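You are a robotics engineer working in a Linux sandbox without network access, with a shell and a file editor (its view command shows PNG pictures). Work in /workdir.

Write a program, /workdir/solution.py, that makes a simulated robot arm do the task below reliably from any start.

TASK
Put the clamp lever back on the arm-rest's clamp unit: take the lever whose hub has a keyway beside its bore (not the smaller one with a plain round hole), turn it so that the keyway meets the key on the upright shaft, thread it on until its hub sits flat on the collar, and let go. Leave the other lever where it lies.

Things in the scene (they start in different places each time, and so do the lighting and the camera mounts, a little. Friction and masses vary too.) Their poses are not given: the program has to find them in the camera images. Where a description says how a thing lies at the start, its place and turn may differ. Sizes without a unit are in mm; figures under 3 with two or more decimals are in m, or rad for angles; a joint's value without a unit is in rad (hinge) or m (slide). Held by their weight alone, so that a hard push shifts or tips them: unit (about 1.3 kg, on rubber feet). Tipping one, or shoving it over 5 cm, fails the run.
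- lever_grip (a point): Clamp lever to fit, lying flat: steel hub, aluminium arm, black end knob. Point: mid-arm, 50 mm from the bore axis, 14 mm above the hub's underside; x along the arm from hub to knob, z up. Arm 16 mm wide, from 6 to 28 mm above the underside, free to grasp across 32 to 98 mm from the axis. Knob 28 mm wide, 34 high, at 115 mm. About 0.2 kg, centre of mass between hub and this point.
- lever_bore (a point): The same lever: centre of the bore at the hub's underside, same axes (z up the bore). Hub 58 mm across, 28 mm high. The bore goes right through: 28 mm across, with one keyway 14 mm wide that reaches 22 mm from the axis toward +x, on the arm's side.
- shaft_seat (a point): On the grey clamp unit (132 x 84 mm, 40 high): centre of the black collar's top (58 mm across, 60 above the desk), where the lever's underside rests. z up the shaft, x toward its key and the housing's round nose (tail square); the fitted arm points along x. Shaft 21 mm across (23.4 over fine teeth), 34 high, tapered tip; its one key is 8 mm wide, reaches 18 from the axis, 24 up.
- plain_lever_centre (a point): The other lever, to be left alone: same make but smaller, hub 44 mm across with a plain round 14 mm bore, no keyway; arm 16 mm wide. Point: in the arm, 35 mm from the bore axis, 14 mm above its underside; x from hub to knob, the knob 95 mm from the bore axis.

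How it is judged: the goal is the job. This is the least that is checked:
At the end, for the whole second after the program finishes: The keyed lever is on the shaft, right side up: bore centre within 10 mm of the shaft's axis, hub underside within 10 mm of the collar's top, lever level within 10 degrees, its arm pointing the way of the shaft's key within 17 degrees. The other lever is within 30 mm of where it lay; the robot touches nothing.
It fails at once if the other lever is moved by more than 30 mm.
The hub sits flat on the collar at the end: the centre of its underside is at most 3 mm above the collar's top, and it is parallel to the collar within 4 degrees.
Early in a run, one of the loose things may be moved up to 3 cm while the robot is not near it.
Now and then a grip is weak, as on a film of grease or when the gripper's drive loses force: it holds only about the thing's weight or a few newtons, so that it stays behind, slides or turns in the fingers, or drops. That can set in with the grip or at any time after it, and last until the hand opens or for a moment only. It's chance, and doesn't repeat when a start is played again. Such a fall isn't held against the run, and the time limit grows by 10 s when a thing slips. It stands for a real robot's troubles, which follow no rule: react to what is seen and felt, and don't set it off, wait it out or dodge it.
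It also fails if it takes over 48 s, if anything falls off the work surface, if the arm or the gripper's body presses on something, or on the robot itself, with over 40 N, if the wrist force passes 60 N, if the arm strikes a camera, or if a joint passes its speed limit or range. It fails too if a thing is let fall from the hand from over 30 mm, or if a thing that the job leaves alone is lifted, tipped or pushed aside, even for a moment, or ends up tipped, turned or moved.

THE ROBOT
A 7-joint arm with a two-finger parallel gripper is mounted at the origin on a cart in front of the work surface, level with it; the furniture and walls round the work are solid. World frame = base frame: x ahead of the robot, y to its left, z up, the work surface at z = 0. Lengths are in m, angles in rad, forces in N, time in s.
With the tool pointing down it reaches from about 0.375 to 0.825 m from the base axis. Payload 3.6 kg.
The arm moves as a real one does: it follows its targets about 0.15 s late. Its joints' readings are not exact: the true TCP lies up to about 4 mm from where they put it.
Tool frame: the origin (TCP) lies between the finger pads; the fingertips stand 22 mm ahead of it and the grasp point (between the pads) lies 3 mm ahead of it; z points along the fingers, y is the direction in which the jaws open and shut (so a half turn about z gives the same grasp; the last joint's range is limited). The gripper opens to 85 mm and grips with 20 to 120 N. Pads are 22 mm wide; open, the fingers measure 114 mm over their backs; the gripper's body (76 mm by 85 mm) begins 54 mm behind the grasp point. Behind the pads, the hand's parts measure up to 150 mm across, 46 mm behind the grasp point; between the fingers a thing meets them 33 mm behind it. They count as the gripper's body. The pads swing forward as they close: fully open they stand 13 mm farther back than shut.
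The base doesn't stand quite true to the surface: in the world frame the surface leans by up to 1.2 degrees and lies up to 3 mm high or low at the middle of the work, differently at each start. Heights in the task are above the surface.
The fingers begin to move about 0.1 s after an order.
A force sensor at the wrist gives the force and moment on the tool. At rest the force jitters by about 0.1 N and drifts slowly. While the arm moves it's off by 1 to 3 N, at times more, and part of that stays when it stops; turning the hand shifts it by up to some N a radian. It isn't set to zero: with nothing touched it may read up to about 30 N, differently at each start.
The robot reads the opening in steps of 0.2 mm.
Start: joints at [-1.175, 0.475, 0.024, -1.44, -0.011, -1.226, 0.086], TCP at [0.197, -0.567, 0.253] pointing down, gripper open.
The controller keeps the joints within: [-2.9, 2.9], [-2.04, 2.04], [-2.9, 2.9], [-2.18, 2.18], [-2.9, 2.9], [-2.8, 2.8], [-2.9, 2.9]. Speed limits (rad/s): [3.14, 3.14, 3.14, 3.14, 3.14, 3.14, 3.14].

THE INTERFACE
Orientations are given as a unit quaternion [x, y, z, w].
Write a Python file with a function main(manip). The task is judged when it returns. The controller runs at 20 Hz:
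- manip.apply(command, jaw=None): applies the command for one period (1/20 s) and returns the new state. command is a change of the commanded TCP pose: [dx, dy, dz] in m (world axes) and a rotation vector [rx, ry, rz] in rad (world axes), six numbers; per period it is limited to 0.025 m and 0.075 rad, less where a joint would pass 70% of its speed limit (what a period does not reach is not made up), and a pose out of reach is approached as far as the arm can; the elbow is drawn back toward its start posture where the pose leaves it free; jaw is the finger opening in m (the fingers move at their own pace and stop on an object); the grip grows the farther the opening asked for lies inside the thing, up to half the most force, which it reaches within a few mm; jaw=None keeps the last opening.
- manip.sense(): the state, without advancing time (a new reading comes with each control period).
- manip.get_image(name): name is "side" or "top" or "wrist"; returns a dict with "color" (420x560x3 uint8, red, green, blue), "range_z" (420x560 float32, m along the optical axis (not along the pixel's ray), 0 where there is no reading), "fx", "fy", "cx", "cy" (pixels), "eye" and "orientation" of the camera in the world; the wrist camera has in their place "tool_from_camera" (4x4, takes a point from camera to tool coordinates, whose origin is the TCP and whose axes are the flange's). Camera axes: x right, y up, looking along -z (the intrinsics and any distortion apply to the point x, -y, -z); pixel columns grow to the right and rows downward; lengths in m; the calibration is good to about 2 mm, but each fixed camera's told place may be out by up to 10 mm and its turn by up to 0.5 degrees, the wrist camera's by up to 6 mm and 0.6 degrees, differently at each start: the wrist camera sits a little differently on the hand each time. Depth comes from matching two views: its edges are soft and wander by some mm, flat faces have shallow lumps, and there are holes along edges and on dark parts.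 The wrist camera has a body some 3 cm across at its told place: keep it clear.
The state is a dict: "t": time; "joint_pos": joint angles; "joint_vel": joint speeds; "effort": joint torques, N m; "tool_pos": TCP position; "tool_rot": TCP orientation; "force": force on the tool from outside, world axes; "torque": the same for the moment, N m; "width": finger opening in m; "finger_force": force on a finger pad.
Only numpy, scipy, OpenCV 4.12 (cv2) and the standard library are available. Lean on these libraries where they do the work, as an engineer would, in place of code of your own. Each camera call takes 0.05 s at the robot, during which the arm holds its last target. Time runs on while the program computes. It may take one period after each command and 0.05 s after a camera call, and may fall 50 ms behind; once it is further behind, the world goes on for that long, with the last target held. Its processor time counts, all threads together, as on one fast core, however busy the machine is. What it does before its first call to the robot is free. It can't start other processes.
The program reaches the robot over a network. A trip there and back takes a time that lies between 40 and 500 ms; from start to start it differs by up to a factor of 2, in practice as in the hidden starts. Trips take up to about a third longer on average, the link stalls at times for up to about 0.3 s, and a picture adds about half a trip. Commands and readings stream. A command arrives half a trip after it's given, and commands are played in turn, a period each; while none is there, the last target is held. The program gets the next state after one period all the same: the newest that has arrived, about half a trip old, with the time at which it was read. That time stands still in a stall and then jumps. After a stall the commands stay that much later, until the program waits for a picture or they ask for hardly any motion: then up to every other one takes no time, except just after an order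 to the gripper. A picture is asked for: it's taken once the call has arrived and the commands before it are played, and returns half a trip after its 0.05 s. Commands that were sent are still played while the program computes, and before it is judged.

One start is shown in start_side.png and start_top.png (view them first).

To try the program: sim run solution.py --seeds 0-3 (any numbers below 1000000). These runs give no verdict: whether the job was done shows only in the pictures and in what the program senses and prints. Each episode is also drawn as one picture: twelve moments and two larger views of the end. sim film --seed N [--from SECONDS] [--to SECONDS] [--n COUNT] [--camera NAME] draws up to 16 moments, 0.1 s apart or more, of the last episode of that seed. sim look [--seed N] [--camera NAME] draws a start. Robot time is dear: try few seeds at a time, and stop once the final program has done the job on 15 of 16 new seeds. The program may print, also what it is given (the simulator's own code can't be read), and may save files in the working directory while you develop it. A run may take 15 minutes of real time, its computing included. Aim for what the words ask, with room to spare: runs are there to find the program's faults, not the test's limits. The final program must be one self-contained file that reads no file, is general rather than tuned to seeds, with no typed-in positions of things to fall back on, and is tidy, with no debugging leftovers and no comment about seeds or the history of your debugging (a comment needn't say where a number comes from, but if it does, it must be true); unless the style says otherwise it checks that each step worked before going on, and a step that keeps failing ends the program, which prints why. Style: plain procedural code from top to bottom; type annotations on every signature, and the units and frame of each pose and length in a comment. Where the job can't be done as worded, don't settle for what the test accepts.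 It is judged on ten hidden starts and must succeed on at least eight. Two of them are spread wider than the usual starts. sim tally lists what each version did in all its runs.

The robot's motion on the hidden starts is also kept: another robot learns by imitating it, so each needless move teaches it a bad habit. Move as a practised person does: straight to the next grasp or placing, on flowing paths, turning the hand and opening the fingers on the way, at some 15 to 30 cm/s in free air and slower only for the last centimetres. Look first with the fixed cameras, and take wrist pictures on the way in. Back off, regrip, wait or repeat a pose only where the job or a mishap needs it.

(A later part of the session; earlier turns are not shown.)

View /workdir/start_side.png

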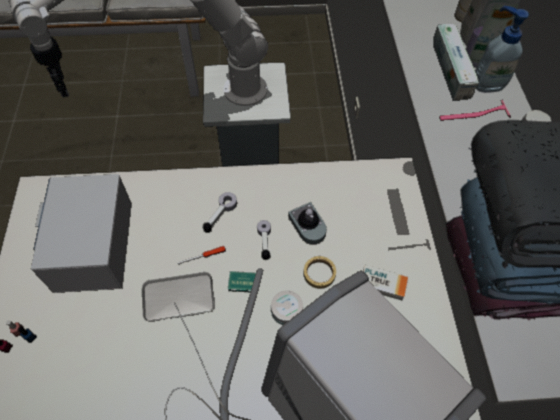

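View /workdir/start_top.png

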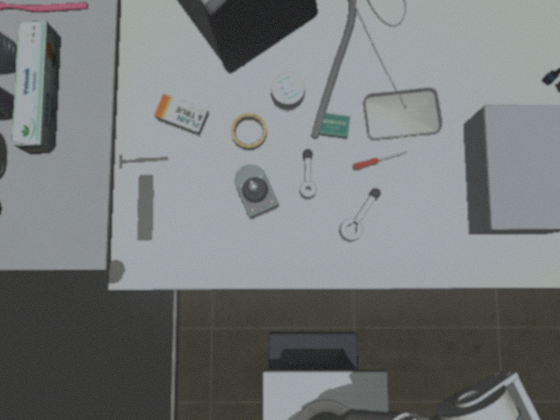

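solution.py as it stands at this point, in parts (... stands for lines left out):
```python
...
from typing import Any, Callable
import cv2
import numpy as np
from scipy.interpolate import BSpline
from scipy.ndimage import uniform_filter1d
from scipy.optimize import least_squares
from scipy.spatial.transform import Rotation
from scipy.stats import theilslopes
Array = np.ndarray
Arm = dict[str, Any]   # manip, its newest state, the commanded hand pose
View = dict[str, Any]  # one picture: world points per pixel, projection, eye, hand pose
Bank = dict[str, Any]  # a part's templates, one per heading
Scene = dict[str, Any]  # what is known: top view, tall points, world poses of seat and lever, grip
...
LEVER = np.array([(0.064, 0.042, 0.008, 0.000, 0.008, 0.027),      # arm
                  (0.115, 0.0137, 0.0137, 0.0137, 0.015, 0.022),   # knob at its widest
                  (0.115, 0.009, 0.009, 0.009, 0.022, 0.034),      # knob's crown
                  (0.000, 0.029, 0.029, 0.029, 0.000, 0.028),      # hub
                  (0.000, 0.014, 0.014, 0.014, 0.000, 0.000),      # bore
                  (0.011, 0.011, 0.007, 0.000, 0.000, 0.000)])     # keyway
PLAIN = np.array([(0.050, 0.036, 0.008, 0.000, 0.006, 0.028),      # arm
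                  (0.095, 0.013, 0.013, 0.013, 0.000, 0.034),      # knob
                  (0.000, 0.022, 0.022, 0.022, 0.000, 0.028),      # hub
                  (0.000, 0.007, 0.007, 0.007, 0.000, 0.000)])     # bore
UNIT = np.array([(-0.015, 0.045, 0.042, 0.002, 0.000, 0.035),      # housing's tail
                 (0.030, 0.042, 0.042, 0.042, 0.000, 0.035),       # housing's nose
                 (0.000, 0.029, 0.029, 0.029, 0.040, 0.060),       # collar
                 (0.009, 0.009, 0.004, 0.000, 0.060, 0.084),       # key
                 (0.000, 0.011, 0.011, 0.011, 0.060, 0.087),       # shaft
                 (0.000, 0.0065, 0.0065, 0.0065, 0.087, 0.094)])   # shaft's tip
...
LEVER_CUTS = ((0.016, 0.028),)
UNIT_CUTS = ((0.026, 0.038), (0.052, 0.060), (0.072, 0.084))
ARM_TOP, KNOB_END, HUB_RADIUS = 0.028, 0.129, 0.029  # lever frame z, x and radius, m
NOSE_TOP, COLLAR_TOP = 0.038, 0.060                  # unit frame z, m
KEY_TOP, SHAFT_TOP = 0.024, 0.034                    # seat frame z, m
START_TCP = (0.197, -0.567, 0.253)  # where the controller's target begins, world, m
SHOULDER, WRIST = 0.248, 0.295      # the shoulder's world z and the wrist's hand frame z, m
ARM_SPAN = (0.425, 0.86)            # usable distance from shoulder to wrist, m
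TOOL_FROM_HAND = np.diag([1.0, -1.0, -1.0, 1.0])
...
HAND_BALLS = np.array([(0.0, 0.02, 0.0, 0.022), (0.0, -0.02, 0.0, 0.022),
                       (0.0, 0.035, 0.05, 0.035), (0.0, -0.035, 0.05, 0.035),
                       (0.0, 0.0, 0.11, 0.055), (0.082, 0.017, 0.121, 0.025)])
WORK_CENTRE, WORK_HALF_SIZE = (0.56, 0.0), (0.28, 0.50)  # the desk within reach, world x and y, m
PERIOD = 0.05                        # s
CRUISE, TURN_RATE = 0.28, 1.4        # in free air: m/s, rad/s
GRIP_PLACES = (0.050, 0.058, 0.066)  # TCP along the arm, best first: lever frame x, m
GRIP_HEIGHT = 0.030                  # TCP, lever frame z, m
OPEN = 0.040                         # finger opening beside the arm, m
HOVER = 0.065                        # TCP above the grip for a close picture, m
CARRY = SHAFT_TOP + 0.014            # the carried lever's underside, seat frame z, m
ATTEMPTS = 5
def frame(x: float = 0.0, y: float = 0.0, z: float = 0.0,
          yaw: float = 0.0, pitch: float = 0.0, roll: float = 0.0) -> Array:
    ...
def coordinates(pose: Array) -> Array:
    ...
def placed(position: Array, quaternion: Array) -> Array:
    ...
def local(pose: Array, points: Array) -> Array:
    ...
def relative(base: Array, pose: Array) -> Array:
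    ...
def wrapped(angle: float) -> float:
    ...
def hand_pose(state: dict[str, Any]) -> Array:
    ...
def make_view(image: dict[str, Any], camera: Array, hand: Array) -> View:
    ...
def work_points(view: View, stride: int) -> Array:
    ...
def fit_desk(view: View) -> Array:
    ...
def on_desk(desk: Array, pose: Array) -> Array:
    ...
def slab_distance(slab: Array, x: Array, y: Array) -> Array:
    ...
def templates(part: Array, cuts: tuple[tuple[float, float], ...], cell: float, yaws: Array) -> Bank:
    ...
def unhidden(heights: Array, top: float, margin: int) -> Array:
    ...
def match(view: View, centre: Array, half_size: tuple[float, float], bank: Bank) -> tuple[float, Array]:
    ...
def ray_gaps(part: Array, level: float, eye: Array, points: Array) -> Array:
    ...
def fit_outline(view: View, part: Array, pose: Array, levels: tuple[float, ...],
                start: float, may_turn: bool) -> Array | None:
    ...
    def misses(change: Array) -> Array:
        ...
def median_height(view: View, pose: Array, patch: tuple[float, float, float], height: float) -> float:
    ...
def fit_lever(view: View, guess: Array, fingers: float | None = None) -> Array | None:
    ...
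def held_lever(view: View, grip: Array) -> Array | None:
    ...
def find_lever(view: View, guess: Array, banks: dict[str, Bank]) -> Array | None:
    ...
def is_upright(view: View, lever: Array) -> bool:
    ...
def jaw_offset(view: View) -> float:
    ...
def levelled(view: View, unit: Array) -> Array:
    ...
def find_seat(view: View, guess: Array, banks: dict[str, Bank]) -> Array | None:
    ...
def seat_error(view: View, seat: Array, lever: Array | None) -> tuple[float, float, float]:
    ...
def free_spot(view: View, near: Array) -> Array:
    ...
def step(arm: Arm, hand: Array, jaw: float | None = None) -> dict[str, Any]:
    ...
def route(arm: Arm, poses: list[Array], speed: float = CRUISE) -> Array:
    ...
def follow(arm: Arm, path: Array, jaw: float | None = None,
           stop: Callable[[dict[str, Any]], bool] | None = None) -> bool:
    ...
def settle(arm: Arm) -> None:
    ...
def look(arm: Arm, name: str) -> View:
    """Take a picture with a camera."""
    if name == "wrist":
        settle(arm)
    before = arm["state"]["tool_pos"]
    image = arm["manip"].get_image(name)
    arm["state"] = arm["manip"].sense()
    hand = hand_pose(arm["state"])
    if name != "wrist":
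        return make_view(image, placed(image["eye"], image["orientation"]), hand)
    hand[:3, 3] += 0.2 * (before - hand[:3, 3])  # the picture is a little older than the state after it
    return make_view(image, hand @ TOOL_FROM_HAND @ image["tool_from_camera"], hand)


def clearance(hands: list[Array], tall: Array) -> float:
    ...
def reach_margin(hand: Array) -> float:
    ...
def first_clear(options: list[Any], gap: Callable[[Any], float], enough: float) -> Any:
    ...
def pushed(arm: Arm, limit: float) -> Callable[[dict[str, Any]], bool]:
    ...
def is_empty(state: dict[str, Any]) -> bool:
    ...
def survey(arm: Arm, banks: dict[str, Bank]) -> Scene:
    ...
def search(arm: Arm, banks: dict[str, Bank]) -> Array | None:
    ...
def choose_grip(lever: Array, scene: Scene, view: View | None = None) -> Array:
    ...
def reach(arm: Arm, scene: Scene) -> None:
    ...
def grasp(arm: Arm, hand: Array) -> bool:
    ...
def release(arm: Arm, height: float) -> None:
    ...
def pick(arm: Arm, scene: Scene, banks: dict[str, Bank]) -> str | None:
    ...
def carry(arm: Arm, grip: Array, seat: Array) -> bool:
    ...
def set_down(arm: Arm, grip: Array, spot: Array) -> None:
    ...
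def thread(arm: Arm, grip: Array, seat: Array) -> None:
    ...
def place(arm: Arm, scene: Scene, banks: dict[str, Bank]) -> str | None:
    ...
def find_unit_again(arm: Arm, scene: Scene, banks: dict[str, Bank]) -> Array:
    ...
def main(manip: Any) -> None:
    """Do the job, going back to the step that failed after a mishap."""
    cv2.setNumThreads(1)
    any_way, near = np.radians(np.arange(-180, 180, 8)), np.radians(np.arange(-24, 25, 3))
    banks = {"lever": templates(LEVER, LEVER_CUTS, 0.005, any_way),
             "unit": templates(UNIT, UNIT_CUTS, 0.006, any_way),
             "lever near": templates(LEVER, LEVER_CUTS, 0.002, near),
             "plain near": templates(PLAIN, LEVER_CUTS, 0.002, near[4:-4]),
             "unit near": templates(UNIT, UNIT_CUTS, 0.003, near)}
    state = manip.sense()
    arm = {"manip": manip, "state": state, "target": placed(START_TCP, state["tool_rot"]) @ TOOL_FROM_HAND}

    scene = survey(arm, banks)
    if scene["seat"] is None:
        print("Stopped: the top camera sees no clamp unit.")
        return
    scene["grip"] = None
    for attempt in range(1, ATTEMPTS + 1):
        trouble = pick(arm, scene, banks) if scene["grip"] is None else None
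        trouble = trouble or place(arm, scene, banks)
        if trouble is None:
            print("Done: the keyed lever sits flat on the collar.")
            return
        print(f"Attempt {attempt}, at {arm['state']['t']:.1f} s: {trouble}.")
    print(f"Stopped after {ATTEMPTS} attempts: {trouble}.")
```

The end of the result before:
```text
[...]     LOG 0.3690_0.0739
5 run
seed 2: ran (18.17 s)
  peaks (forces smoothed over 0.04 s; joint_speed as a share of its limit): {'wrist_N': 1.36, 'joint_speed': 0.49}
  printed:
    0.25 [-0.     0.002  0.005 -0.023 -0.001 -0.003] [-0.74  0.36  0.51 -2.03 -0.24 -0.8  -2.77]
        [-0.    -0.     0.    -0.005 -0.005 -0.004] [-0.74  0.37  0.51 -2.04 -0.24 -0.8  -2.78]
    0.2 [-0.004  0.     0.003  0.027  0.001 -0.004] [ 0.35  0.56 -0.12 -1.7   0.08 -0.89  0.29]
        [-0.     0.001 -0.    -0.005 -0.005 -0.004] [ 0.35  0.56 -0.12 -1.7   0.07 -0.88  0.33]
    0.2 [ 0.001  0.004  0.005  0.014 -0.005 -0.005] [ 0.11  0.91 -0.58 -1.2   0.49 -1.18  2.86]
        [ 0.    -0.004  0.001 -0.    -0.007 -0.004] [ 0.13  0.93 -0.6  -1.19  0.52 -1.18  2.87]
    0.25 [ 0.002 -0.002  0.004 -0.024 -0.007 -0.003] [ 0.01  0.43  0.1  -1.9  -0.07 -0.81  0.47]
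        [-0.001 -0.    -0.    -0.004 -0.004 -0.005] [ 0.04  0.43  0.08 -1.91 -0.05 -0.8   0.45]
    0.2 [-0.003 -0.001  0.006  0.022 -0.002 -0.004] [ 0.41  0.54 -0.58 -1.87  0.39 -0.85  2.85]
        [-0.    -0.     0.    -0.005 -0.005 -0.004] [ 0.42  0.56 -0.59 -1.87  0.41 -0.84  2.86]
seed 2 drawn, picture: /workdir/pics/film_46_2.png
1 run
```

```bash
cd /workdir; python3 - <<'E'
s=open('src.py').read()
def rep(a,b):
    global s
    assert s.count(a)==1,a
    s=s.replace(a,b)
rep('''    before = arm["state"]["tool_pos"]
''','''    before = hand_pose(arm["state"])
''')
rep('''    hand[:3, 3] += 0.2 * (before - hand[:3, 3])  # the picture is a little older than the state after it
''','''    hand = hand @ frame(*(0.2 * coordinates(relative(hand, before))))  # the picture is older than the state
''')
rep('''"target": placed(START_TCP, state["tool_rot"]) @ TOOL_FROM_HAND}''','''"target": frame(*START_TCP, yaw=coordinates(hand_pose(state))[3])}''')
rep('''    beside = seat @ frame(-0.02, side * 0.085, CARRY) @ scene["grip"]
''','''    back = 0.028 - 0.1 * min(coordinates(scene["grip"])[4], 0.0)  # keeps the hand from hiding the shaft, m
    beside = seat @ frame(-back, side * 0.085, CARRY) @ scene["grip"]
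''')
open('src.py','w').write(s)
E
grep -v '#DBG' src.py > solution.py; cat -n solution.py; awk 'length>120' solution.py
```

```text
     1	"""Pick up the keyed clamp lever and thread it onto the clamp unit's shaft.
     2	
     3	Lengths are in m, angles in rad, forces in N, times in s. A pose is a 4x4 matrix, in the world
     4	frame unless its comment says otherwise. The frames used:
     5	  hand   origin at the TCP, x toward the wrist camera, y across the jaws, z up the fingers
     6	  lever  origin at the bore's centre on the hub's underside, x toward the knob, z up the bore
     7	  unit   origin on the desk under the shaft, x toward the key, z up the shaft
     8	  seat   the unit frame raised to the collar's top: the lever frame once the job is done
     9	  desk   origin on the desk under the world's, z square to the desk
    10	The lever is held with its knob under the wrist camera, so one picture shows both the lever in
    11	the fingers and the shaft, and the error in the camera's mount drops out of their difference.
    12	"""
    13	from operator import itemgetter
    14	from typing import Any, Callable
    15	
    16	import cv2
    17	import numpy as np
    18	from scipy.interpolate import BSpline
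    19	from scipy.ndimage import uniform_filter1d
    20	from scipy.optimize import least_squares
    21	from scipy.spatial.transform import Rotation
    22	from scipy.stats import theilslopes
    23	
    24	Array = np.ndarray
    25	Arm = dict[str, Any]   # manip, its newest state, the commanded hand pose
    26	View = dict[str, Any]  # one picture: world points per pixel, projection, eye, hand pose
    27	Bank = dict[str, Any]  # a part's templates, one per heading
    28	Scene = dict[str, Any]  # what is known: top view, tall points, world poses of seat and lever, grip
    29	
    30	# Parts as upright slabs with rounded corners, in the part's own frame, m:
    31	# centre x, half length, half width, corner radius, bottom, top. A slab without height is a hole.
    32	LEVER = np.array([(0.064, 0.042, 0.008, 0.000, 0.008, 0.027),      # arm
    33	                  (0.115, 0.0137, 0.0137, 0.0137, 0.015, 0.022),   # knob at its widest
    34	                  (0.115, 0.009, 0.009, 0.009, 0.022, 0.034),      # knob's crown
    35	                  (0.000, 0.029, 0.029, 0.029, 0.000, 0.028),      # hub
    36	                  (0.000, 0.014, 0.014, 0.014, 0.000, 0.000),      # bore
    37	                  (0.011, 0.011, 0.007, 0.000, 0.000, 0.000)])     # keyway
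    38	PLAIN = np.array([(0.050, 0.036, 0.008, 0.000, 0.006, 0.028),      # arm
    39	                  (0.095, 0.013, 0.013, 0.013, 0.000, 0.034),      # knob
    40	                  (0.000, 0.022, 0.022, 0.022, 0.000, 0.028),      # hub
    41	                  (0.000, 0.007, 0.007, 0.007, 0.000, 0.000)])     # bore
    42	UNIT = np.array([(-0.015, 0.045, 0.042, 0.002, 0.000, 0.035),      # housing's tail
    43	                 (0.030, 0.042, 0.042, 0.042, 0.000, 0.035),       # housing's nose
    44	                 (0.000, 0.029, 0.029, 0.029, 0.040, 0.060),       # collar
    45	                 (0.009, 0.009, 0.004, 0.000, 0.060, 0.084),       # key
    46	                 (0.000, 0.011, 0.011, 0.011, 0.060, 0.087),       # shaft
    47	                 (0.000, 0.0065, 0.0065, 0.0065, 0.087, 0.094)])   # shaft's tip
    48	# Sections by which a part is recognised, in its own frame, m: (height of the cut, top face above it).
    49	LEVER_CUTS = ((0.016, 0.028),)
    50	UNIT_CUTS = ((0.026, 0.038), (0.052, 0.060), (0.072, 0.084))
    51	ARM_TOP, KNOB_END, HUB_RADIUS = 0.028, 0.129, 0.029  # lever frame z, x and radius, m
    52	NOSE_TOP, COLLAR_TOP = 0.038, 0.060                  # unit frame z, m
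    53	KEY_TOP, SHAFT_TOP = 0.024, 0.034                    # seat frame z, m
    54	
    55	START_TCP = (0.197, -0.567, 0.253)  # where the controller's target begins, world, m
    56	SHOULDER, WRIST = 0.248, 0.295      # the shoulder's world z and the wrist's hand frame z, m
    57	ARM_SPAN = (0.425, 0.86)            # usable distance from shoulder to wrist, m
    58	TOOL_FROM_HAND = np.diag([1.0, -1.0, -1.0, 1.0])
    59	# Balls round the fingers, knuckles, body and wrist camera: hand frame x, y, z and radius, m.
    60	HAND_BALLS = np.array([(0.0, 0.02, 0.0, 0.022), (0.0, -0.02, 0.0, 0.022),
    61	                       (0.0, 0.035, 0.05, 0.035), (0.0, -0.035, 0.05, 0.035),
    62	                       (0.0, 0.0, 0.11, 0.055), (0.082, 0.017, 0.121, 0.025)])
    63	# Balls round the held lever's hub and knob, likewise.
    64	LEVER_BALLS = np.array([(-0.05, 0.0, -0.016, 0.032), (0.065, 0.0, -0.013, 0.02)])
    65	WORK_CENTRE, WORK_HALF_SIZE = (0.56, 0.0), (0.28, 0.50)  # the desk within reach, world x and y, m
    66	PERIOD = 0.05                        # s
    67	CRUISE, TURN_RATE = 0.28, 1.4        # in free air: m/s, rad/s
    68	GRIP_PLACES = (0.050, 0.058, 0.066)  # TCP along the arm, best first: lever frame x, m
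    69	GRIP_HEIGHT = 0.030                  # TCP, lever frame z, m
    70	OPEN = 0.040                         # finger opening beside the arm, m
    71	LIGHT = 0.0152                       # finger opening asked for to hold the arm lightly, m
    72	HANG = 0.130                         # the most that a slipped lever hangs below the TCP, m
    73	HOVER = 0.065                        # TCP above the grip for a close picture, m
    74	CARRY = SHAFT_TOP + 0.014            # the carried lever's underside, seat frame z, m
    75	ATTEMPTS = 6
    76	
    77	
    78	# ---------------------------------------------------------------- poses
    79	
    80	def frame(x: float = 0.0, y: float = 0.0, z: float = 0.0,
    81	          yaw: float = 0.0, pitch: float = 0.0, roll: float = 0.0) -> Array:
    82	    """The pose with this origin (m) and these z-y-x angles (rad)."""
    83	    pose = np.eye(4)
    84	    pose[:3, :3] = Rotation.from_euler("ZYX", [yaw, pitch, roll]).as_matrix()
    85	    pose[:3, 3] = x, y, z
    86	    return pose
    87	
    88	
    89	def coordinates(pose: Array) -> Array:
    90	    """x, y, z (m), yaw, pitch, roll (rad) of a pose: the reverse of frame()."""
    91	    return np.r_[pose[:3, 3], Rotation.from_matrix(pose[:3, :3]).as_euler("ZYX")]
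    92	
    93	
    94	def placed(position: Array, quaternion: Array) -> Array:
    95	    """The pose with this origin (m) and orientation."""
    96	    pose = frame(*position)
    97	    pose[:3, :3] = Rotation.from_quat(quaternion).as_matrix()
    98	    return pose
    99	
   100	
   101	def local(pose: Array, points: Array) -> Array:
   102	    """World points (m) in the frame of a pose."""
   103	    return (points - pose[:3, 3].astype(points.dtype)) @ pose[:3, :3].astype(points.dtype)
   104	
   105	
   106	def relative(base: Array, pose: Array) -> Array:
   107	    """A pose in the frame of another."""
   108	    return np.linalg.inv(base) @ pose
   109	
   110	
   111	def wrapped(angle: float) -> float:
   112	    """The same angle within -pi..pi."""
   113	    return (angle + np.pi) % (2 * np.pi) - np.pi
   114	
   115	
   116	def hand_pose(state: dict[str, Any]) -> Array:
   117	    """The hand's world pose as the joints read it."""
   118	    return placed(state["tool_pos"], state["tool_rot"]) @ TOOL_FROM_HAND
   119	
   120	
   121	# ---------------------------------------------------------------- seeing
   122	
   123	def make_view(image: dict[str, Any], camera: Array, hand: Array) -> View:
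   124	    """World points (m) for a picture taken from the world pose `camera`; small holes are filled."""
   125	    depth = image["range_z"]
   126	    weight = cv2.GaussianBlur((depth > 0).astype(np.float32), (9, 9), 1.5)
   127	    filled = cv2.GaussianBlur(depth, (9, 9), 1.5) / np.where(weight > 0.01, weight, np.nan)
   128	    depth = np.where(depth > 0, depth, filled)
   129	    row, column = np.indices(depth.shape, np.float32)
   130	    points = np.dstack([(column - image["cx"]) / image["fx"] * depth,
   131	                        (image["cy"] - row) / image["fy"] * depth, -depth]).astype(np.float32)
   132	    lens = np.array([[image["fx"], 0, -image["cx"]], [0, -image["fy"], -image["cy"]], [0, 0, -1]])
   133	    from_world = np.linalg.inv(camera)
   134	    return {"points": local(from_world, points), "projection": lens @ from_world[:3],
   135	            "eye": camera[:3, 3], "hand": hand}
   136	
   137	
   138	def work_points(view: View, stride: int) -> Array:
   139	    """Every stride-th point each way that lies over the work area and under the shelf (world, m)."""
   140	    points = view["points"][::stride, ::stride].reshape(-1, 3).astype(float)
   141	    inside = (np.abs(points[:, :2] - WORK_CENTRE) < WORK_HALF_SIZE).all(axis=1)
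   142	    return points[inside & (points[:, 2] > -0.03) & (points[:, 2] < 0.45)]
   143	
   144	
   145	def fit_desk(view: View) -> Array:
   146	    """The desk frame as this view sees it."""
   147	    points = work_points(view, 5)
   148	    points = points[points[:, 2] < 0.025]
   149	    basis = np.c_[points[:, :2], np.ones(len(points))]
   150	    miss = np.abs(points[:, 2] - np.median(points[:, 2]))
   151	    for _ in range(5):
   152	        keep = miss < 3 * np.median(miss)
   153	        plane = np.linalg.lstsq(basis[keep], points[keep, 2], rcond=None)[0]
   154	        miss = np.abs(points[:, 2] - basis @ plane)
   155	    return frame(z=plane[2], pitch=-plane[0], roll=plane[1])
   156	
   157	
   158	def on_desk(desk: Array, pose: Array) -> Array:
   159	    """A world pose laid flat on the desk."""
   160	    x, y, _, yaw, _, _ = coordinates(relative(desk, pose))
   161	    return desk @ frame(x, y, yaw=yaw)
   162	
   163	
   164	def slab_distance(slab: Array, x: Array, y: Array) -> Array:
   165	    """Distance (m) of part frame places from a slab's outline, negative inside."""
   166	    centre, half_length, half_width, radius = slab[:4]
   167	    u, v = np.abs(x - centre) - half_length + radius, np.abs(y) - half_width + radius
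   168	    return np.hypot(np.maximum(u, 0), np.maximum(v, 0)) + np.minimum(np.maximum(u, v), 0) - radius
   169	
   170	
   171	def templates(part: Array, cuts: tuple[tuple[float, float], ...], cell: float, yaws: Array) -> Bank:
   172	    """A part's sections on a grid of `cell` m: positive inside, negative in a rim round it."""
   173	    axis = np.arange(-round(0.15 / cell), round(0.15 / cell) + 1) * cell
   174	    x, y = np.meshgrid(axis, axis)
   175	    turns = []
   176	    for yaw in yaws:
   177	        along, across = x * np.cos(yaw) + y * np.sin(yaw), y * np.cos(yaw) - x * np.sin(yaw)
   178	        gaps = np.array([slab_distance(slab, along, across) for slab in part])
   179	        holes = gaps[part[:, 5] == 0].min(axis=0, initial=1.0)
   180	        sections = np.dstack([np.maximum(gaps[part[:, 5] > level].min(axis=0), -holes) for level, _ in cuts])
   181	        mask = sections[..., :1] < 0.008
   182	        left, top, width, height = cv2.boundingRect(mask.astype(np.uint8))
   183	        template = (np.clip(-2 * sections / cell, -1, 1) * mask)[top:top + height, left:left + width]
   184	        turns.append((yaw, (template / np.abs(template).sum()).astype(np.float32), axis[[left, top]]))
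   185	    return {"cuts": cuts, "cell": cell, "turns": turns, "top": part[:, 5].max()}
   186	
   187	
   188	def unhidden(heights: Array, top: float, margin: int) -> Array:
   189	    """Pixels that are `margin` pixels from holes and from anything well above a part's top (m)."""
   190	    return cv2.erode((heights < top + 0.014).astype(np.uint8), np.ones((2 * margin + 1,) * 2)) > 0
   191	
   192	
   193	def match(view: View, centre: Array, half_size: tuple[float, float], bank: Bank) -> tuple[float, Array]:
   194	    """Score (1 is perfect) and world pose of the part standing within half_size (m) of `centre`."""
   195	    cell, corner = bank["cell"], -np.array(half_size)
   196	    size = np.round(-2 * corner / cell).astype(int)
   197	    heights = local(centre, view["points"])[..., 2]
   198	    seen = unhidden(heights, bank["top"], 2)
   199	    sections = []
   200	    for level, top in bank["cuts"]:
   201	        grid = np.array([[cell, 0, corner[0]], [0, cell, corner[1]], [0, 0, top], [0, 0, 1]])
   202	        solid = np.where(heights > level, np.float32(1), np.float32(-1)) * seen
   203	        sections.append(cv2.warpPerspective(solid, view["projection"] @ centre @ grid, size,
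   204	                                            flags=cv2.INTER_LINEAR | cv2.WARP_INVERSE_MAP))
   205	    sections = np.dstack(sections)
   206	    found = []
   207	    for yaw, template, offset in bank["turns"]:
   208	        _, score, _, where = cv2.minMaxLoc(cv2.matchTemplate(sections, template, cv2.TM_CCORR))
   209	        found.append((score, *(corner + np.array(where) * cell - offset), yaw))
   210	    score, x, y, yaw = max(found)
   211	    return score, centre @ frame(x, y, yaw=yaw)
   212	
   213	
   214	def ray_gaps(part: Array, level: float, eye: Array, points: Array) -> Array:
   215	    """By how much (m) the rays from `eye` through `points` miss the part above `level`; part frame."""
   216	    slope = (points[:, :2] - eye[:2]) / (points[:, 2:] - eye[2])
   217	    gaps = []
   218	    for slab in part[part[:, 5] > level]:
   219	        drop = np.linspace(max(level, slab[4]), slab[5], 4)[:, None] - eye[2]
   220	        gaps.append(slab_distance(slab, eye[0] + slope[:, 0] * drop, eye[1] + slope[:, 1] * drop))
   221	    return np.vstack(gaps).min(axis=0)
   222	
   223	
   224	def fit_outline(view: View, part: Array, pose: Array, levels: tuple[float, ...],
   225	                start: float, may_turn: bool) -> Array | None:
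   226	    """Shift a part's world pose in its plane, and turn it if it may, until the depth contours graze it.
   227	
   228	    The contours are those at the heights `levels`, beyond x = `start` (part frame, m).
   229	    """
   230	    points, eye = local(pose, view["points"]), local(pose, view["eye"])
   231	    usable = unhidden(points[..., 2], part[:, 5].max(), 5) & (points[..., 0] > start)
   232	    cross = cv2.getStructuringElement(cv2.MORPH_CROSS, (3, 3))
   233	    contours = {}
   234	    for level in levels:
   235	        edge = cv2.morphologyEx((points[..., 2] > level).astype(np.uint8), cv2.MORPH_GRADIENT, cross)
   236	        contour = points[(edge > 0) & usable].astype(float)
   237	        contours[level] = contour[np.abs(ray_gaps(part, level, eye, contour)) < 0.006]
   238	    if min(map(len, contours.values())) < 60:
   239	        return None
   240	
   241	    def misses(change: Array) -> Array:
   242	        """`change` is x, y (m), yaw (rad) and how far (m) soft edges move the contours outward."""
   243	        shift = frame(change[0], change[1], yaw=change[2] * may_turn)
   244	        return np.concatenate([ray_gaps(part, level, local(shift, eye), local(shift, contour))
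   245	                               for level, contour in contours.items()]) - change[3]
   246	
   247	    fit = least_squares(misses, np.zeros(4), loss="cauchy", f_scale=0.001,
< truncated lines 248-571 >
...in(initial=1.0), 0.007)
   572	        tips = relative(fit_desk(view), lever)[2] @ [(place, place), (-0.035, 0.035), (height - 0.022,) * 2, (1, 1)]
   573	        height += np.clip(0.004 - tips.min(), 0.0, 0.008)  # off the desk beside a leaning lever
   574	    grips = [frame(place, side, height, pitch=lean) for lean in (0.0, -0.15, 0.15, -0.3)]
   575	    return first_clear(grips, lambda grip: min(
   576	        clearance([lever @ grip], HAND_BALLS, scene["tall"]) - 0.015, reach_margin(lever @ grip),
   577	        reach_margin(scene["seat"] @ frame(z=CARRY) @ grip)), 0.0)
   578	
   579	
   580	def reach(arm: Arm, hover: Array, tall: Array) -> None:
   581	    """Bring the hand to the world pose `hover` by the most direct clear curve, opening it on the way."""
   582	    rise = max(arm["target"][2, 3] - hover[2, 3], 0.0)
   583	    options = [[frame(z=share * rise) @ hover for share in shares] for shares in ((0.5, 0), (1, 0), (1, 0.9, 0))]
   584	    if rise < 0.1:  # from low down the way may lead over the unit
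   585	        options.append([frame(z=0.08) @ arm["target"], frame(z=rise + 0.08) @ hover, hover])
   586	    follow(arm, clear_route(arm, options, HAND_BALLS, tall, 0.03), OPEN)
   587	
   588	
   589	def open_fingers(arm: Arm) -> None:
   590	    """Open the fingers until they are off the lever's arm."""
   591	    for _ in range(16):
   592	        if step(arm, arm["target"], OPEN)["width"] > 0.022:
   593	            return
   594	
   595	
   596	def close_fingers(arm: Arm) -> bool:
   597	    """Close the fingers; True as soon as they hold the lever's arm firmly."""
   598	    touching = 0
   599	    for _ in range(30):
   600	        state = step(arm, arm["target"], 0.0)
   601	        touching += state["width"] < 0.019
   602	        if is_firm(state) or touching > 8:
   603	            break
   604	    return is_firm(arm["state"])
   605	
   606	
   607	def grasp(arm: Arm, hand: Array) -> bool:
   608	    """Come down to the world pose `hand` and grip, a second time if the first grip is weak."""
   609	    above = hand @ frame(z=0.7 * (arm["target"][2, 3] - hand[2, 3]))
   610	    if not follow(arm, route(arm, [above, hand], 0.12), OPEN, pushed(arm, 12.0)):
   611	        step(arm, arm["target"] @ frame(z=0.02))
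   612	        return False
   613	    if close_fingers(arm) or is_empty(arm["state"]):
   614	        return is_firm(arm["state"])
   615	    open_fingers(arm)
   616	    return close_fingers(arm)
   617	
   618	
   619	def rise_to(arm: Arm, height: float, speed: float = 0.2) -> None:
   620	    """Draw the hand straight up to the world z `height` (m), if it is lower."""
   621	    rise = height - arm["target"][2, 3]
   622	    if rise > 0.005:
   623	        follow(arm, route(arm, [frame(z=rise) @ arm["target"]], speed))
   624	
   625	
   626	def locate(arm: Arm, scene: Scene, banks: dict[str, Bank]) -> str | None:
   627	    """Get the open hand over the keyed lever and measure its pose into `scene`; the trouble, if any."""
   628	    view = None
   629	    if scene["lever"] is None:
   630	        view = look(arm, "wrist")
   631	        scene["lever"] = search(arm, view, banks)
   632	    if scene["lever"] is None:
   633	        rise_to(arm, 0.2)  # for a wider view
   634	        return "the keyed lever is nowhere to be seen"
   635	    hover = frame(z=HOVER) @ scene["lever"] @ choose_grip(scene["lever"], scene)
   636	    away = coordinates(relative(hover, arm["target"]))
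   637	    if np.linalg.norm(away[:3]) > 0.03 or abs(away[3]) > 0.2:
   638	        reach(arm, hover, scene["tall"])
   639	        view = None
   640	    view = scene["wrist"] = view or look(arm, "wrist")
   641	    scene["lever"] = find_lever(view, scene["lever"], banks)
   642	    if scene["lever"] is None:
   643	        return "the wrist camera finds no keyed lever that can be gripped"
   644	    if not is_upright(view, scene["lever"]):
   645	        return "the keyed lever lies upside down"
   646	    return None
   647	
   648	
   649	def pick(arm: Arm, scene: Scene) -> str | None:
   650	    """Grip the located lever and note the grip in `scene`; the trouble, if any."""
   651	    grip = choose_grip(scene["lever"], scene, scene["wrist"])
   652	    if not grasp(arm, scene["lever"] @ grip):
   653	        open_fingers(arm)
   654	        rise_to(arm, scene["wrist"]["hand"][2, 3])
   655	        return "the fingers got no firm hold on the lever"
   656	    scene["grip"], scene["lever"] = grip, None
   657	    return None
   658	
   659	
   660	def carry(arm: Arm, scene: Scene) -> bool:
   661	    """Bring the lever beside the shaft, turned to the key, no higher than need be; False if it slips."""
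   662	    seat = scene["seat"]
   663	    if np.linalg.norm(relative(seat, arm["target"] @ np.linalg.inv(scene["grip"]))[:2, 3]) < 0.05:
   664	        rise_to(arm, seat[2, 3] + CARRY + GRIP_HEIGHT, 0.12)  # straight off the shaft first
   665	    start = arm["target"]
   666	    side = 1.0 if relative(seat, start)[1, 3] > 0.03 else -1.0
   667	    back = 0.028 - 0.1 * min(coordinates(scene["grip"])[4], 0.0)  # keeps the hand from hiding the shaft, m
   668	    beside = seat @ frame(-back, side * 0.085, CARRY) @ scene["grip"]
   669	    options = []
   670	    for below in (0.025, 0.0, -0.025):  # how far under its last height the lever starts across, m
   671	        rise = max(beside[2, 3] - below - start[2, 3], 0.0)
   672	        options.append([frame(z=0.5 * rise) @ start, frame(z=rise) @ start, beside])
   673	    tall = np.vstack([scene["tall"], seat[:3, 3] + SHAFT_TOP * seat[:3, 2]])
   674	    return follow(arm, clear_route(arm, options, LEVER_BALLS, tall, 0.015), stop=slipping(arm, 0.02))
   675	
   676	
   677	def go_to_free_spot(arm: Arm, scene: Scene) -> Array:
   678	    """Take a hanging lever over the things in its way to above bare desk; that spot's world pose."""
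   679	    spot = free_spot(scene["view"], scene["first lever"], arm["target"])
   680	    if np.linalg.norm((scene["seat"] - arm["target"])[:2, 3]) < 0.08:
   681	        rise_to(arm, scene["seat"][2, 3] + SHAFT_TOP + HANG - 0.02)
   682	    elif np.linalg.norm((spot - arm["target"])[:2, 3]) > 0.02:
   683	        rise_to(arm, spot[2, 3] + HANG + 0.04)
   684	    height = max(arm["target"][2, 3] - spot[2, 3], HANG)  # the TCP above the desk, m
   685	    follow(arm, route(arm, [spot @ frame(z=height), spot @ frame(z=HANG)], 0.18), stop=is_empty)
   686	    return spot
   687	
   688	
   689	def set_down(arm: Arm, scene: Scene, desk: Array) -> None:
   690	    """Lay a badly held lever on the desk and let go; one that is barely lifted goes straight back.
   691	
   692	    Otherwise it may hang hub down by its full length. The hand lowers it in a light grip while moving
   693	    toward the knob, so that the hub trails on the desk and the lever folds flat, right side up.
   694	    """
   695	    lifted = relative(desk, arm["target"])[2, 3] > 0.08
   696	    spot = on_desk(desk, go_to_free_spot(arm, scene) if lifted else arm["target"])
   697	    ahead, height = 0.0, relative(spot, arm["target"])[2, 3]  # the TCP in the frame `spot`, m
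   698	    lean = relative(spot @ frame(z=height), arm["target"])
   699	    rest = step(arm, arm["target"])["force"][2]
   700	    for _ in range(100):
   701	        push = arm["state"]["force"][2] - rest
   702	        if is_empty(arm["state"]) or height < GRIP_HEIGHT + 0.003 or (height < 0.052 and push > 5.0):
   703	            break
   704	        drop = PERIOD * np.interp(height, (0.045, 0.06), (0.025, 0.06))
   705	        ahead = min(ahead + lifted * drop * height / 0.11, 0.09)
   706	        height -= drop * np.interp(push, (6.0, 15.0), (1.0, 0.0))
   707	        step(arm, spot @ frame(ahead, 0, height) @ lean, LIGHT)
   708	    open_fingers(arm)
   709	    rise_to(arm, spot[2, 3] + GRIP_HEIGHT + HOVER)
   710	
   711	
   712	def check_hold(arm: Arm, scene: Scene) -> str | None:
   713	    """Take a wrist view into `scene`, measure the grip in it and give up a bad one; the trouble, if any."""
   714	    settle(arm)
   715	    for _ in range(5):  # a lever that slides may yet catch on its knob
   716	        if is_empty(arm["state"]) and arm["state"]["width"] > 0.010:
   717	            step(arm, arm["target"])
   718	    if not is_empty(arm["state"]):
   719	        view = scene["wrist"] = look(arm, "wrist")
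   720	    grip, scene["grip"] = scene["grip"], None
   721	    if is_empty(arm["state"]):
   722	        open_fingers(arm)
   723	        rise_to(arm, GRIP_HEIGHT + HOVER)
   724	        return "the lever slipped out of the fingers"
   725	    lever = held_lever(view, grip)
   726	    if lever is not None and is_firm(arm["state"]):
   727	        grip = relative(lever, view["hand"])
   728	        x, _, z, _, pitch, _ = coordinates(grip)
   729	        if 0.04 < x < 0.078 and -0.006 < z - GRIP_HEIGHT < 0.010 and -0.4 < pitch < 0.25:
   730	            scene["grip"] = grip
   731	            return None
   732	    set_down(arm, scene, fit_desk(view))
   733	    return "the grip was weak or the lever had moved in it"
   734	
   735	
   736	def thread(arm: Arm, grip: Array, seat: Array) -> bool:
   737	    """Lower the bore over the shaft until the hub meets something; False if the lever slips first."""
   738	    height = SHAFT_TOP + 0.008  # as commanded: the hub's underside, seat frame z, m
   739	    shift = np.zeros(2)         # as commanded: the bore, seat frame x and y, m
   740	    slips = slipping(arm)
   741	    if not follow(arm, route(arm, [seat @ frame(z=CARRY) @ grip, seat @ frame(z=height) @ grip], 0.16), stop=slips):
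   742	        return False
   743	    free_forces = [arm["state"]["force"]]
   744	    waited = 0
   745	    for _ in range(100):
   746	        state = arm["state"]
   747	        bore = relative(seat, hand_pose(state) @ np.linalg.inv(grip))[:3, 3]  # seat frame, m
   748	        if bore[2] > SHAFT_TOP + 0.003:
   749	            if slips(state):
   750	                break
   751	            free_forces.append(state["force"])
   752	        force = (state["force"] - np.median(free_forces[-6:], axis=0)) @ seat[:3, :3]  # seat axes, N
   753	        if is_empty(state) or force[2] > (4.0 if bore[2] < 0.005 else 9.0) or height < -0.007:
   754	            break
   755	        sideways = np.linalg.norm(force[:2])
   756	        if sideways > 4.0:  # yield to the shaft
   757	            shift += force[:2] / sideways * min(sideways - 4.0, 6.0) * 0.00005
   758	        if SHAFT_TOP < height < SHAFT_TOP + 0.003 and np.linalg.norm(bore[:2]) > 0.005 and waited < 40:
   759	            waited += 1  # the arm is not over the tip yet; if that lasts, steer it there
   760	            shift -= 0.1 * bore[:2] * (waited > 6)
   761	        else:
   762	            height -= PERIOD * np.interp(height, (0.0, 0.007), (0.012, 0.045))
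   763	        step(arm, seat @ frame(*shift, height) @ grip)
   764	    step(arm, seat @ frame(*shift, max(height, bore[2])) @ grip)  # stop pressing
   765	    return True
   766	
   767	
   768	def find_seat_from_side(arm: Arm, scene: Scene, banks: dict[str, Bank]) -> Array:
   769	    """The seat's world pose by the side camera, or the old one if that sees no unit."""
   770	    view = look(arm, "side")
   771	    score, unit = match(view, fit_desk(view) @ frame(*WORK_CENTRE), WORK_HALF_SIZE, banks["unit"])
   772	    return unit @ frame(z=COLLAR_TOP) if score > 0.6 else scene["seat"]
   773	
   774	
   775	def place(arm: Arm, scene: Scene, banks: dict[str, Bank]) -> str | None:
   776	    """Carry the held lever to the shaft, thread it on and let go; the trouble, if any."""
   777	    arrived = carry(arm, scene)
   778	    trouble = check_hold(arm, scene)
   779	    if trouble or not arrived:
   780	        return trouble or "the grip faltered on the way"
   781	    seat = find_seat(scene["wrist"], scene["seat"], banks)
   782	    if seat is None:
   783	        scene["seat"] = find_seat_from_side(arm, scene, banks)
   784	        return "the shaft is not in the wrist camera's view"
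   785	    scene["seat"] = seat
   786	
   787	    if not thread(arm, scene["grip"], seat):
   788	        return check_hold(arm, scene) or "the grip faltered beside the shaft"
   789	    view = look(arm, "wrist")
   790	    if not is_empty(arm["state"]):
   791	        lever = held_lever(view, scene["grip"])
   792	        across, up, _, _ = (np.inf,) * 4 if lever is None else seat_error(view, seat, lever)
   793	        if across > 0.008 or up > KEY_TOP - 0.008:
   794	            rise_to(arm, seat[2, 3] + CARRY + GRIP_HEIGHT, 0.12)
   795	            return check_hold(arm, scene) or "the bore did not go over the shaft and key"
   796	    open_fingers(arm)
   797	    rise_to(arm, seat[2, 3] + GRIP_HEIGHT + HOVER)
   798	    scene["grip"], scene["lever"] = None, seat
   799	    return None
   800	
   801	
   802	def main(manip: Any) -> None:
   803	    """Do the job, going back to the step that failed after a mishap."""
   804	    cv2.setNumThreads(1)
   805	    any_way, near = np.radians(np.arange(-180, 180, 8)), np.radians(np.arange(-24, 25, 3))
   806	    banks = {"lever": templates(LEVER, LEVER_CUTS, 0.005, any_way),
   807	             "unit": templates(UNIT, UNIT_CUTS, 0.006, any_way),
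   808	             "lever near": templates(LEVER, LEVER_CUTS, 0.002, near),
   809	             "plain near": templates(PLAIN, LEVER_CUTS, 0.002, near[4:-4]),
   810	             "unit near": templates(UNIT, UNIT_CUTS, 0.003, near)}
   811	    state = manip.sense()
   812	    arm = {"manip": manip, "state": state, "target": frame(*START_TCP, yaw=coordinates(hand_pose(state))[3])}
   813	
   814	    scene = survey(arm, banks)
   815	    if scene["seat"] is None:
   816	        print("Stopped: the top camera sees no clamp unit.")
   817	        return
   818	    for attempt in range(1, ATTEMPTS + 1):
   819	        trouble = None
   820	        if scene["grip"] is None:
   821	            trouble = locate(arm, scene, banks)
   822	            if trouble is None and is_seated(scene):  # a lever that slipped over the shaft may seat itself
   823	                break
   824	            trouble = trouble or pick(arm, scene)
   825	        trouble = trouble or place(arm, scene, banks) or locate(arm, scene, banks)
   826	        if trouble is None and is_seated(scene):
   827	            break
   828	        trouble = trouble or "the hub does not sit flat on the collar"
   829	        print(f"Attempt {attempt}, at {arm['state']['t']:.1f} s: {trouble}.")
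   830	    else:
   831	        print(f"Stopped after {ATTEMPTS} attempts: {trouble}.")
   832	        return
   833	    print("Done: the keyed lever sits flat on the collar.")
    lowest = np.min(frame(pitch=pitch, roll=roll)[2, :2] @ [(-HUB_RADIUS, KNOB_END, 0, 0), (0, 0, HUB_RADIUS, -HUB_RADIUS)])
        cost = np.hypot(x, y) + 0.08 * abs(turn) + 20 * np.maximum(0.065 - room, 0) + 10.0 * (np.abs(radius - 0.61) > 0.15)
```

```bash
cd /workdir; python3 - <<'E'
import pickle,glob,numpy as np
n=0;st=[]
for f in glob.glob('d/r_*'):
    t=np.array([l[2]['t'] for l in pickle.load(open(f,'rb'))[0]]);z=np.diff(t)==0;n+=len(t)
    r=np.diff(np.r_[0,z,0].astype(int));st+=list(np.where(r<0)[0]-np.where(r>0)[0])
print(n,np.bincount(st))
E
sed -n 248,572p solution.py
```

```text
4362 [0 1 0 0 1]
                        x_scale=(0.001, 0.001, 0.02, 0.001), ftol=1e-3, max_nfev=15)
    if np.median(np.abs(fit.fun)) > 0.0015:
        return None
    return pose @ frame(fit.x[0], fit.x[1], yaw=fit.x[2] * may_turn)


def median_height(view: View, pose: Array, patch: tuple[float, float, float], height: float) -> float:
    """Height (m) of a face expected at `height` in the frame `pose`; nan if it is not seen.

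    `patch` is the centre x, half length and half width (m) of the area measured.
    """
    x, y, z = local(pose, view["points"][::2, ::2]).reshape(-1, 3).T
    face = (np.abs(x - patch[0]) < patch[1]) & (np.abs(y) < patch[2]) & (np.abs(z - height) < 0.012)
    return float(np.median(z[face])) if face.sum() > 10 else np.nan


def fit_lever(view: View, guess: Array, fingers: float | None = None) -> Array | None:
    """The lever's world pose from the top of its arm and its outline.

    Fingers that hold it at lever frame x = `fingers` (m) fix its heading and hide its hub.
    """
    start = -0.04 if fingers is None else fingers + 0.02
    points = local(guess, view["points"][::2, ::2]).reshape(-1, 3).astype(float)
    x, y, z = points[(np.abs(points[:, 2] - ARM_TOP) < 0.016) & (np.abs(points[:, 1]) < 0.018)].T
    free = (x > max(start, 0.04)) & (x < 0.11)
    if free.sum() < 20:
        return None
    side = np.median(y[free])
    middle = np.abs(y - side) < 0.003
    ridge = middle & (x > 0.035) & (x < 0.095)
    if ridge.sum() < 40:
        return None
    slope, top = theilslopes(z[ridge][::2], x[ridge][::2], method="joint")[:2]
    end = KNOB_END
    if fingers is not None:
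        end = x[middle & (x < KNOB_END + 0.03) & (z > top + slope * x - 0.005)].max() + 0.001
    pose = guess @ frame(end, side, top + slope * end, pitch=-np.arctan(slope)) @ frame(-KNOB_END, 0, -ARM_TOP)
    return fit_outline(view, LEVER, pose, (0.012,), start, fingers is None)


def held_lever(view: View, grip: Array) -> Array | None:
    """The world pose of the lever in the fingers; `grip` is the hand in the lever frame as last known."""
    guess = view["hand"] @ np.linalg.inv(grip)
    x, y, z = local(guess @ frame(grip[0, 3], 0, ARM_TOP), view["points"][::2, ::2]).reshape(-1, 3).T
    ahead = (np.abs(y) < 0.005) & (x > 0.012) & (np.abs(np.hypot(x, z) - 0.03) < 0.007)
    if ahead.sum() < 15:
        return None
    swing = float(np.median(np.arctan2(z[ahead], x[ahead])))
    return fit_lever(view, view["hand"] @ frame(pitch=-swing) @ np.linalg.inv(grip), grip[0, 3])


def leaning(flat: Array, pitch: float, roll: float) -> Array:
    """The world pose of a lever tilted from the world pose `flat`, its lowest point kept at that level."""
    lowest = np.min(frame(pitch=pitch, roll=roll)[2, :2] @ [(-HUB_RADIUS, KNOB_END, 0, 0), (0, 0, HUB_RADIUS, -HUB_RADIUS)])
    return flat @ frame(z=-lowest, pitch=pitch, roll=roll)


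def rolled(view: View, lever: Array) -> Array:
    """The lever's world pose turned about its arm to match the slope of the hub's face."""
    x, y, z = local(lever, view["points"][::2, ::2]).reshape(-1, 3).astype(float).T
    face = (np.abs(np.hypot(x, y) - 0.021) < 0.003) & (np.abs(z - ARM_TOP) < 0.012) & (x < 0.01)
    if face.sum() < 30 or np.ptp(y[face]) < 0.02:
        return lever
    slope = theilslopes(z[face], y[face])[0]
    return lever @ frame(z=ARM_TOP, roll=np.arctan(slope)) @ frame(z=-ARM_TOP) if abs(slope) > 0.08 else lever


def find_lever(view: View, guess: Array, banks: dict[str, Bank]) -> Array | None:
    """The keyed lever's world pose in a wrist view, if that and not the plain one lies near `guess`.

    It may lie flat, on the desk or at the height of `guess`, or after a fall lean on something.
    """
    desk = fit_desk(view)
    flat, height = on_desk(desk, guess), relative(desk, guess)[2, 3]
    window = (0.145, 0.12)  # half size of the area searched, m
    score, lever = match(view, flat @ frame(0.05, 0, height if height > 0.025 else 0.0), window, banks["lever near"])
    if score < 0.62:
        tilted = max((match(view, leaning(flat, pitch, roll) @ frame(0.05), window, banks["lever near"])
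                      for pitch in (0.0, -0.17, 0.17, -0.34, 0.34) for roll in (0.0, -0.3, 0.3)), key=itemgetter(0))
        if tilted[0] > score + 0.05:
            score, lever = tilted
    plain_score, _ = match(view, lever @ frame(0.05), (0.1, 0.06), banks["plain near"])
    lever = fit_lever(view, lever) if score > max(0.45, plain_score - 0.12) else None
    return None if lever is None else rolled(view, lever)


def is_upright(view: View, lever: Array) -> bool:
    """Whether the hub's face is flush with the arm; upside down it stands 6 mm proud of it."""
    return not median_height(view, lever, (-0.021, 0.004, 0.01), ARM_TOP) > ARM_TOP + 0.004


def jaw_offset(view: View) -> float:
    """Where the wrist camera, mounted a little askew, sees the middle of the open jaws: hand frame y, m."""
    x, y, z = local(view["hand"], view["points"][::2, ::2]).reshape(-1, 3).T
    pads = (np.abs(x) < 0.025) & (np.abs(y) < 0.04) & (np.abs(z) < 0.015)
    left, right = y[pads & (y > 0)], y[pads & (y < 0)]
    if min(len(left), len(right)) < 20:
        return 0.0
    return float(np.clip((np.percentile(left, 10) + np.percentile(right, 90)) / 2, -0.007, 0.007))


def levelled(view: View, unit: Array) -> Array:
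    """The unit's world pose with its height taken from the housing's nose in this view."""
    nose = median_height(view, unit, (0.048, 0.008, 0.026), NOSE_TOP)
    return unit @ frame(z=np.nan_to_num(nose - NOSE_TOP))


def find_seat(view: View, guess: Array, banks: dict[str, Bank]) -> Array | None:
    """The seat's world pose in a wrist view, near the world pose `guess`."""
    score, unit = match(view, on_desk(fit_desk(view), guess), (0.135, 0.12), banks["unit near"])
    if score < 0.45:
        return None
    unit = fit_outline(view, UNIT, levelled(view, unit), (0.02, 0.054, 0.073), -0.05, True)
    return None if unit is None else unit @ frame(z=COLLAR_TOP)


def seat_error(view: View, seat: Array, lever: Array) -> tuple[float, float, float, float]:
    """How far the lever is from the seat: across the shaft and up it (m), in heading and in tilt (rad)."""
    x, y, z, yaw, pitch, roll = coordinates(relative(levelled(view, seat @ frame(z=-COLLAR_TOP)), lever))
    return np.hypot(x, y), z - COLLAR_TOP, abs(yaw), np.hypot(pitch, roll)


def is_seated(scene: Scene) -> bool:
    """Whether the last wrist view shows the lever on the shaft, flat on the collar and along the key."""
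    across, up, turn, tilt = seat_error(scene["wrist"], scene["seat"], scene["lever"])
    return across < 0.008 and abs(up) < 0.0025 and turn < 0.2 and tilt < 0.055


def free_spot(view: View, lever: Array, near: Array) -> Array:
    """A world pose on the desk close to the world pose `near`, with bare desk along its x axis.

    `view` is the first top view and `lever` the world pose at which the keyed lever lay in it.
    """
    desk, cell = fit_desk(view), 0.005
    x, y, _ = np.moveaxis(local(lever, view["points"]), -1, 0)
    bare = np.abs(cv2.GaussianBlur(local(desk, view["points"])[..., 2], (5, 5), 0)) < 0.009
    bare |= np.min([slab_distance(slab, x, y) for slab in LEVER], axis=0) < 0.012
    axis = np.arange(-80, 81) * cell
    x, y = np.meshgrid(axis, axis)
    grid = np.array([[cell, 0, axis[0]], [0, cell, axis[0]], [0, 0, 0], [0, 0, 1]])
    behind, ahead = round(0.06 / cell), round(0.14 / cell)
    spots = []
    for turn in (0.0, -0.5, 0.5, -1.0, 1.0):
        centre = on_desk(desk, near) @ frame(yaw=turn)
        room = cv2.warpPerspective(bare.astype(np.uint8), view["projection"] @ centre @ grid, x.shape,
                                   flags=cv2.INTER_NEAREST | cv2.WARP_INVERSE_MAP)
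        room = cv2.erode(cv2.distanceTransform(room, cv2.DIST_L2, 3) * cell, np.ones((1, behind + ahead)),
                         anchor=(behind, 0), borderValue=0)
        radius = np.linalg.norm(np.dstack([x + 0.04, y]) @ centre[:2, :2].T + centre[:2, 3], axis=-1)
        cost = np.hypot(x, y) + 0.08 * abs(turn) + 20 * np.maximum(0.065 - room, 0) + 10.0 * (np.abs(radius - 0.61) > 0.15)
        best = np.unravel_index(np.argmin(cost), cost.shape)
        spots.append((cost[best], centre @ frame(x[best], y[best])))
    return min(spots, key=itemgetter(0))[1]


# ---------------------------------------------------------------- moving

def step(arm: Arm, hand: Array, jaw: float | None = None) -> dict[str, Any]:
    """Command the hand to a nearby world pose for one period."""
    turn = Rotation.from_matrix(hand[:3, :3] @ arm["target"][:3, :3].T).as_rotvec()
    arm["state"] = arm["manip"].apply(np.r_[hand[:3, 3] - arm["target"][:3, 3], turn], jaw)
    arm["target"] = hand
    return arm["state"]


def route(arm: Arm, poses: list[Array], speed: float = CRUISE) -> Array:
    """Hand coordinates per period on a curve from the target, past world `poses`, to the last of them.

    The hand turns the way round that keeps the last joint within its range.
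    """
    knots = np.array([coordinates(pose) for pose in [arm["target"], *poses]])
    bearing = np.arctan2(knots[:, 1], knots[:, 0])
    twist = wrapped(knots[:, 3] - bearing)
    wound = -arm["state"]["joint_pos"][6]
    twist[0] = wound + wrapped(twist[0] - wound)
    for i in range(1, len(twist)):
        if abs(wrapped(twist[i] - twist[i - 1])) < 0.5:
            twist[i] = twist[i - 1] + wrapped(twist[i] - twist[i - 1])
    knots[:, 3] = bearing + twist
    degree = min(2, len(poses))
    spans = np.r_[np.zeros(degree), np.linspace(0, 1, len(knots) - degree + 1), np.ones(degree)]
    curve = BSpline(spans, knots, degree)(np.linspace(0, 1, 200))
    moves = np.diff(curve, axis=0)
    times = np.r_[0, np.cumsum(np.maximum(np.linalg.norm(moves[:, :3], axis=1) / speed,
                                          np.linalg.norm(moves[:, 3:], axis=1) / TURN_RATE))]
    ticks = np.linspace(0, times[-1], int(times[-1] / PERIOD) + 2)
    path = np.column_stack([np.interp(ticks, times, column) for column in curve.T])
    return uniform_filter1d(np.pad(path, ((2, 3), (0, 0)), "edge"), 7, axis=0, mode="nearest")


def follow(arm: Arm, path: Array, jaw: float | None = None,
           stop: Callable[[dict[str, Any]], bool] | None = None) -> bool:
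    """Play a route; False if `stop` held for a state on the way."""
    for place in path:
        state = step(arm, frame(*place), jaw)
        if stop is not None and stop(state):
            return False
    return True


def settle(arm: Arm) -> None:
    """Let the arm catch up with its target; if it cannot, go on from where it is."""
    for _ in range(20):
        lag = coordinates(relative(arm["target"], hand_pose(arm["state"])))
        if np.linalg.norm(lag[:3]) < 0.007 and np.linalg.norm(lag[3:]) < 0.03:
            return
        step(arm, arm["target"])
    arm["target"] = hand_pose(arm["state"])


def look(arm: Arm, name: str) -> View:
    """Take a picture with a camera."""
    if name == "wrist":
        settle(arm)
    before = hand_pose(arm["state"])
    image = arm["manip"].get_image(name)
    arm["state"] = arm["manip"].sense()
    hand = hand_pose(arm["state"])
    if name != "wrist":
        return make_view(image, placed(image["eye"], image["orientation"]), hand)
    hand = hand @ frame(*(0.2 * coordinates(relative(hand, before))))  # the picture is older than the state
    return make_view(image, hand @ TOOL_FROM_HAND @ image["tool_from_camera"], hand)


def clearance(hands: list[Array], balls: Array, tall: Array) -> float:
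    """Least gap (m) between balls on the hand at these world poses and things under the world points `tall`."""
    centres = np.array([balls[:, :3] @ hand[:3, :3].T + hand[:3, 3] for hand in hands])
    offsets = centres[:, :, None] - tall
    offsets[..., 2] = np.maximum(offsets[..., 2], 0)
    return np.min(np.linalg.norm(offsets, axis=-1) - balls[:, 3:], initial=1.0)


def reach_margin(hand: Array) -> float:
    """How far (m) the wrist is inside the arm's span with the hand at this world pose."""
    span = np.linalg.norm(hand[:3, 3] + WRIST * hand[:3, 2] - (0, 0, SHOULDER))
    return min(span - ARM_SPAN[0], ARM_SPAN[1] - span)


def first_clear(options: list[Any], gap: Callable[[Any], float], enough: float) -> Any:
    """The first option whose gap (m) is enough, or else the one with the widest."""
    return max(options, key=lambda option: min(gap(option), enough))


def clear_route(arm: Arm, options: list[list[Array]], balls: Array, tall: Array, enough: float) -> Array:
    """The first of the routes past these lists of world poses that keeps `enough` (m) from tall things."""
    return first_clear([route(arm, poses) for poses in options],
                       lambda path: clearance([frame(*place) for place in path[::2]], balls, tall), enough)


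def pushed(arm: Arm, limit: float) -> Callable[[dict[str, Any]], bool]:
    """A test for an upward force of `limit` N more than there is now."""
    rest = arm["state"]["force"][2]
    return lambda state: state["force"][2] - rest > limit


def is_empty(state: dict[str, Any]) -> bool:
    """Whether fingers that were told to close press on nothing, or on less than the lever's arm."""
    return state["width"] < 0.010 or state["finger_force"] < 0.5


def is_firm(state: dict[str, Any]) -> bool:
    """Whether the fingers press fully on something as wide as the lever's arm."""
    return 0.010 < state["width"] < 0.019 and state["finger_force"] > 45.0


def slipping(arm: Arm, lift: float = -np.inf) -> Callable[[dict[str, Any]], bool]:
    """A test for the grip slackening, or for the step in finger force when the lever moves in it.

    The force also steps as the lever leaves the desk, so steps count once the TCP has risen by `lift` (m).
    """
    steady, airborne = arm["state"]["finger_force"], arm["target"][2, 3] + lift

    def test(state: dict[str, Any]) -> bool:
        nonlocal steady, airborne
        if state["tool_pos"][2] < airborne:
            steady = state["finger_force"]
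        else:
            airborne = -np.inf
        return not is_firm(state) or abs(state["finger_force"] - steady) > 1.2

    return test


# ---------------------------------------------------------------- the steps of the job

def survey(arm: Arm, banks: dict[str, Bank]) -> Scene:
    """Find the keyed lever, the unit and whatever stands tall with the top camera."""
    view = look(arm, "top")
    area = fit_desk(view) @ frame(*WORK_CENTRE)
    unit_score, unit = match(view, area, WORK_HALF_SIZE, banks["unit"])
    lever_score, lever = match(view, area, WORK_HALF_SIZE, banks["lever"])
    points = work_points(view, 4)
    return {"view": view, "first lever": lever, "tall": points[points[:, 2] > 0.07], "grip": None,
            "seat": unit @ frame(z=COLLAR_TOP) if unit_score > 0.6 else None,
            "lever": lever if lever_score > 0.56 else None}


def search(arm: Arm, wrist: View, banks: dict[str, Bank]) -> Array | None:
    """The world pose of a lever gone astray, on the desk or the unit: in a wrist view, else in a fixed one."""
    found = []
    for name, heights in (("wrist", (0.0, 0.03, 0.06, 0.08)), ("top", (0.0,)), ("side", (0.0,))):
        view = wrist if name == "wrist" else look(arm, name)
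        desk = fit_desk(view)
        for height in heights:
            found.append(match(view, desk @ frame(*WORK_CENTRE, height), WORK_HALF_SIZE, banks["lever"]))
            if found[-1][0] > 0.6:
                return found[-1][1]
    score, lever = max(found, key=itemgetter(0))
    return lever if score > 0.5 else None


def choose_grip(lever: Array, scene: Scene, view: View | None = None) -> Array:
    """The hand in the lever frame. A wrist view centres it and keeps the fingers off the neighbours.

    The hand is upright unless a lean keeps the camera from a tall thing or the wrist within reach.
    """
    place, side, height = GRIP_PLACES[0], 0.0, GRIP_HEIGHT
    if view is not None:
        points = local(lever, view["points"])
        x, y, z = points[unhidden(points[..., 2], ARM_TOP + 0.01, 6)].T
        beside = (z > 0.01) & (np.abs(y) > 0.02) & (np.hypot(x, y) > 0.04) & (x > 0.025)
        x, y, side = x[beside], y[beside], -jaw_offset(view)
        place = first_clear(list(GRIP_PLACES), lambda at: slab_distance(
            np.array([at, 0.011, OPEN / 2 + 0.015, 0.0]), x, y).min(initial=1.0), 0.007)
        tips = relative(fit_desk(view), lever)[2] @ [(place, place), (-0.035, 0.035), (height - 0.022,) * 2, (1, 1)]
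```

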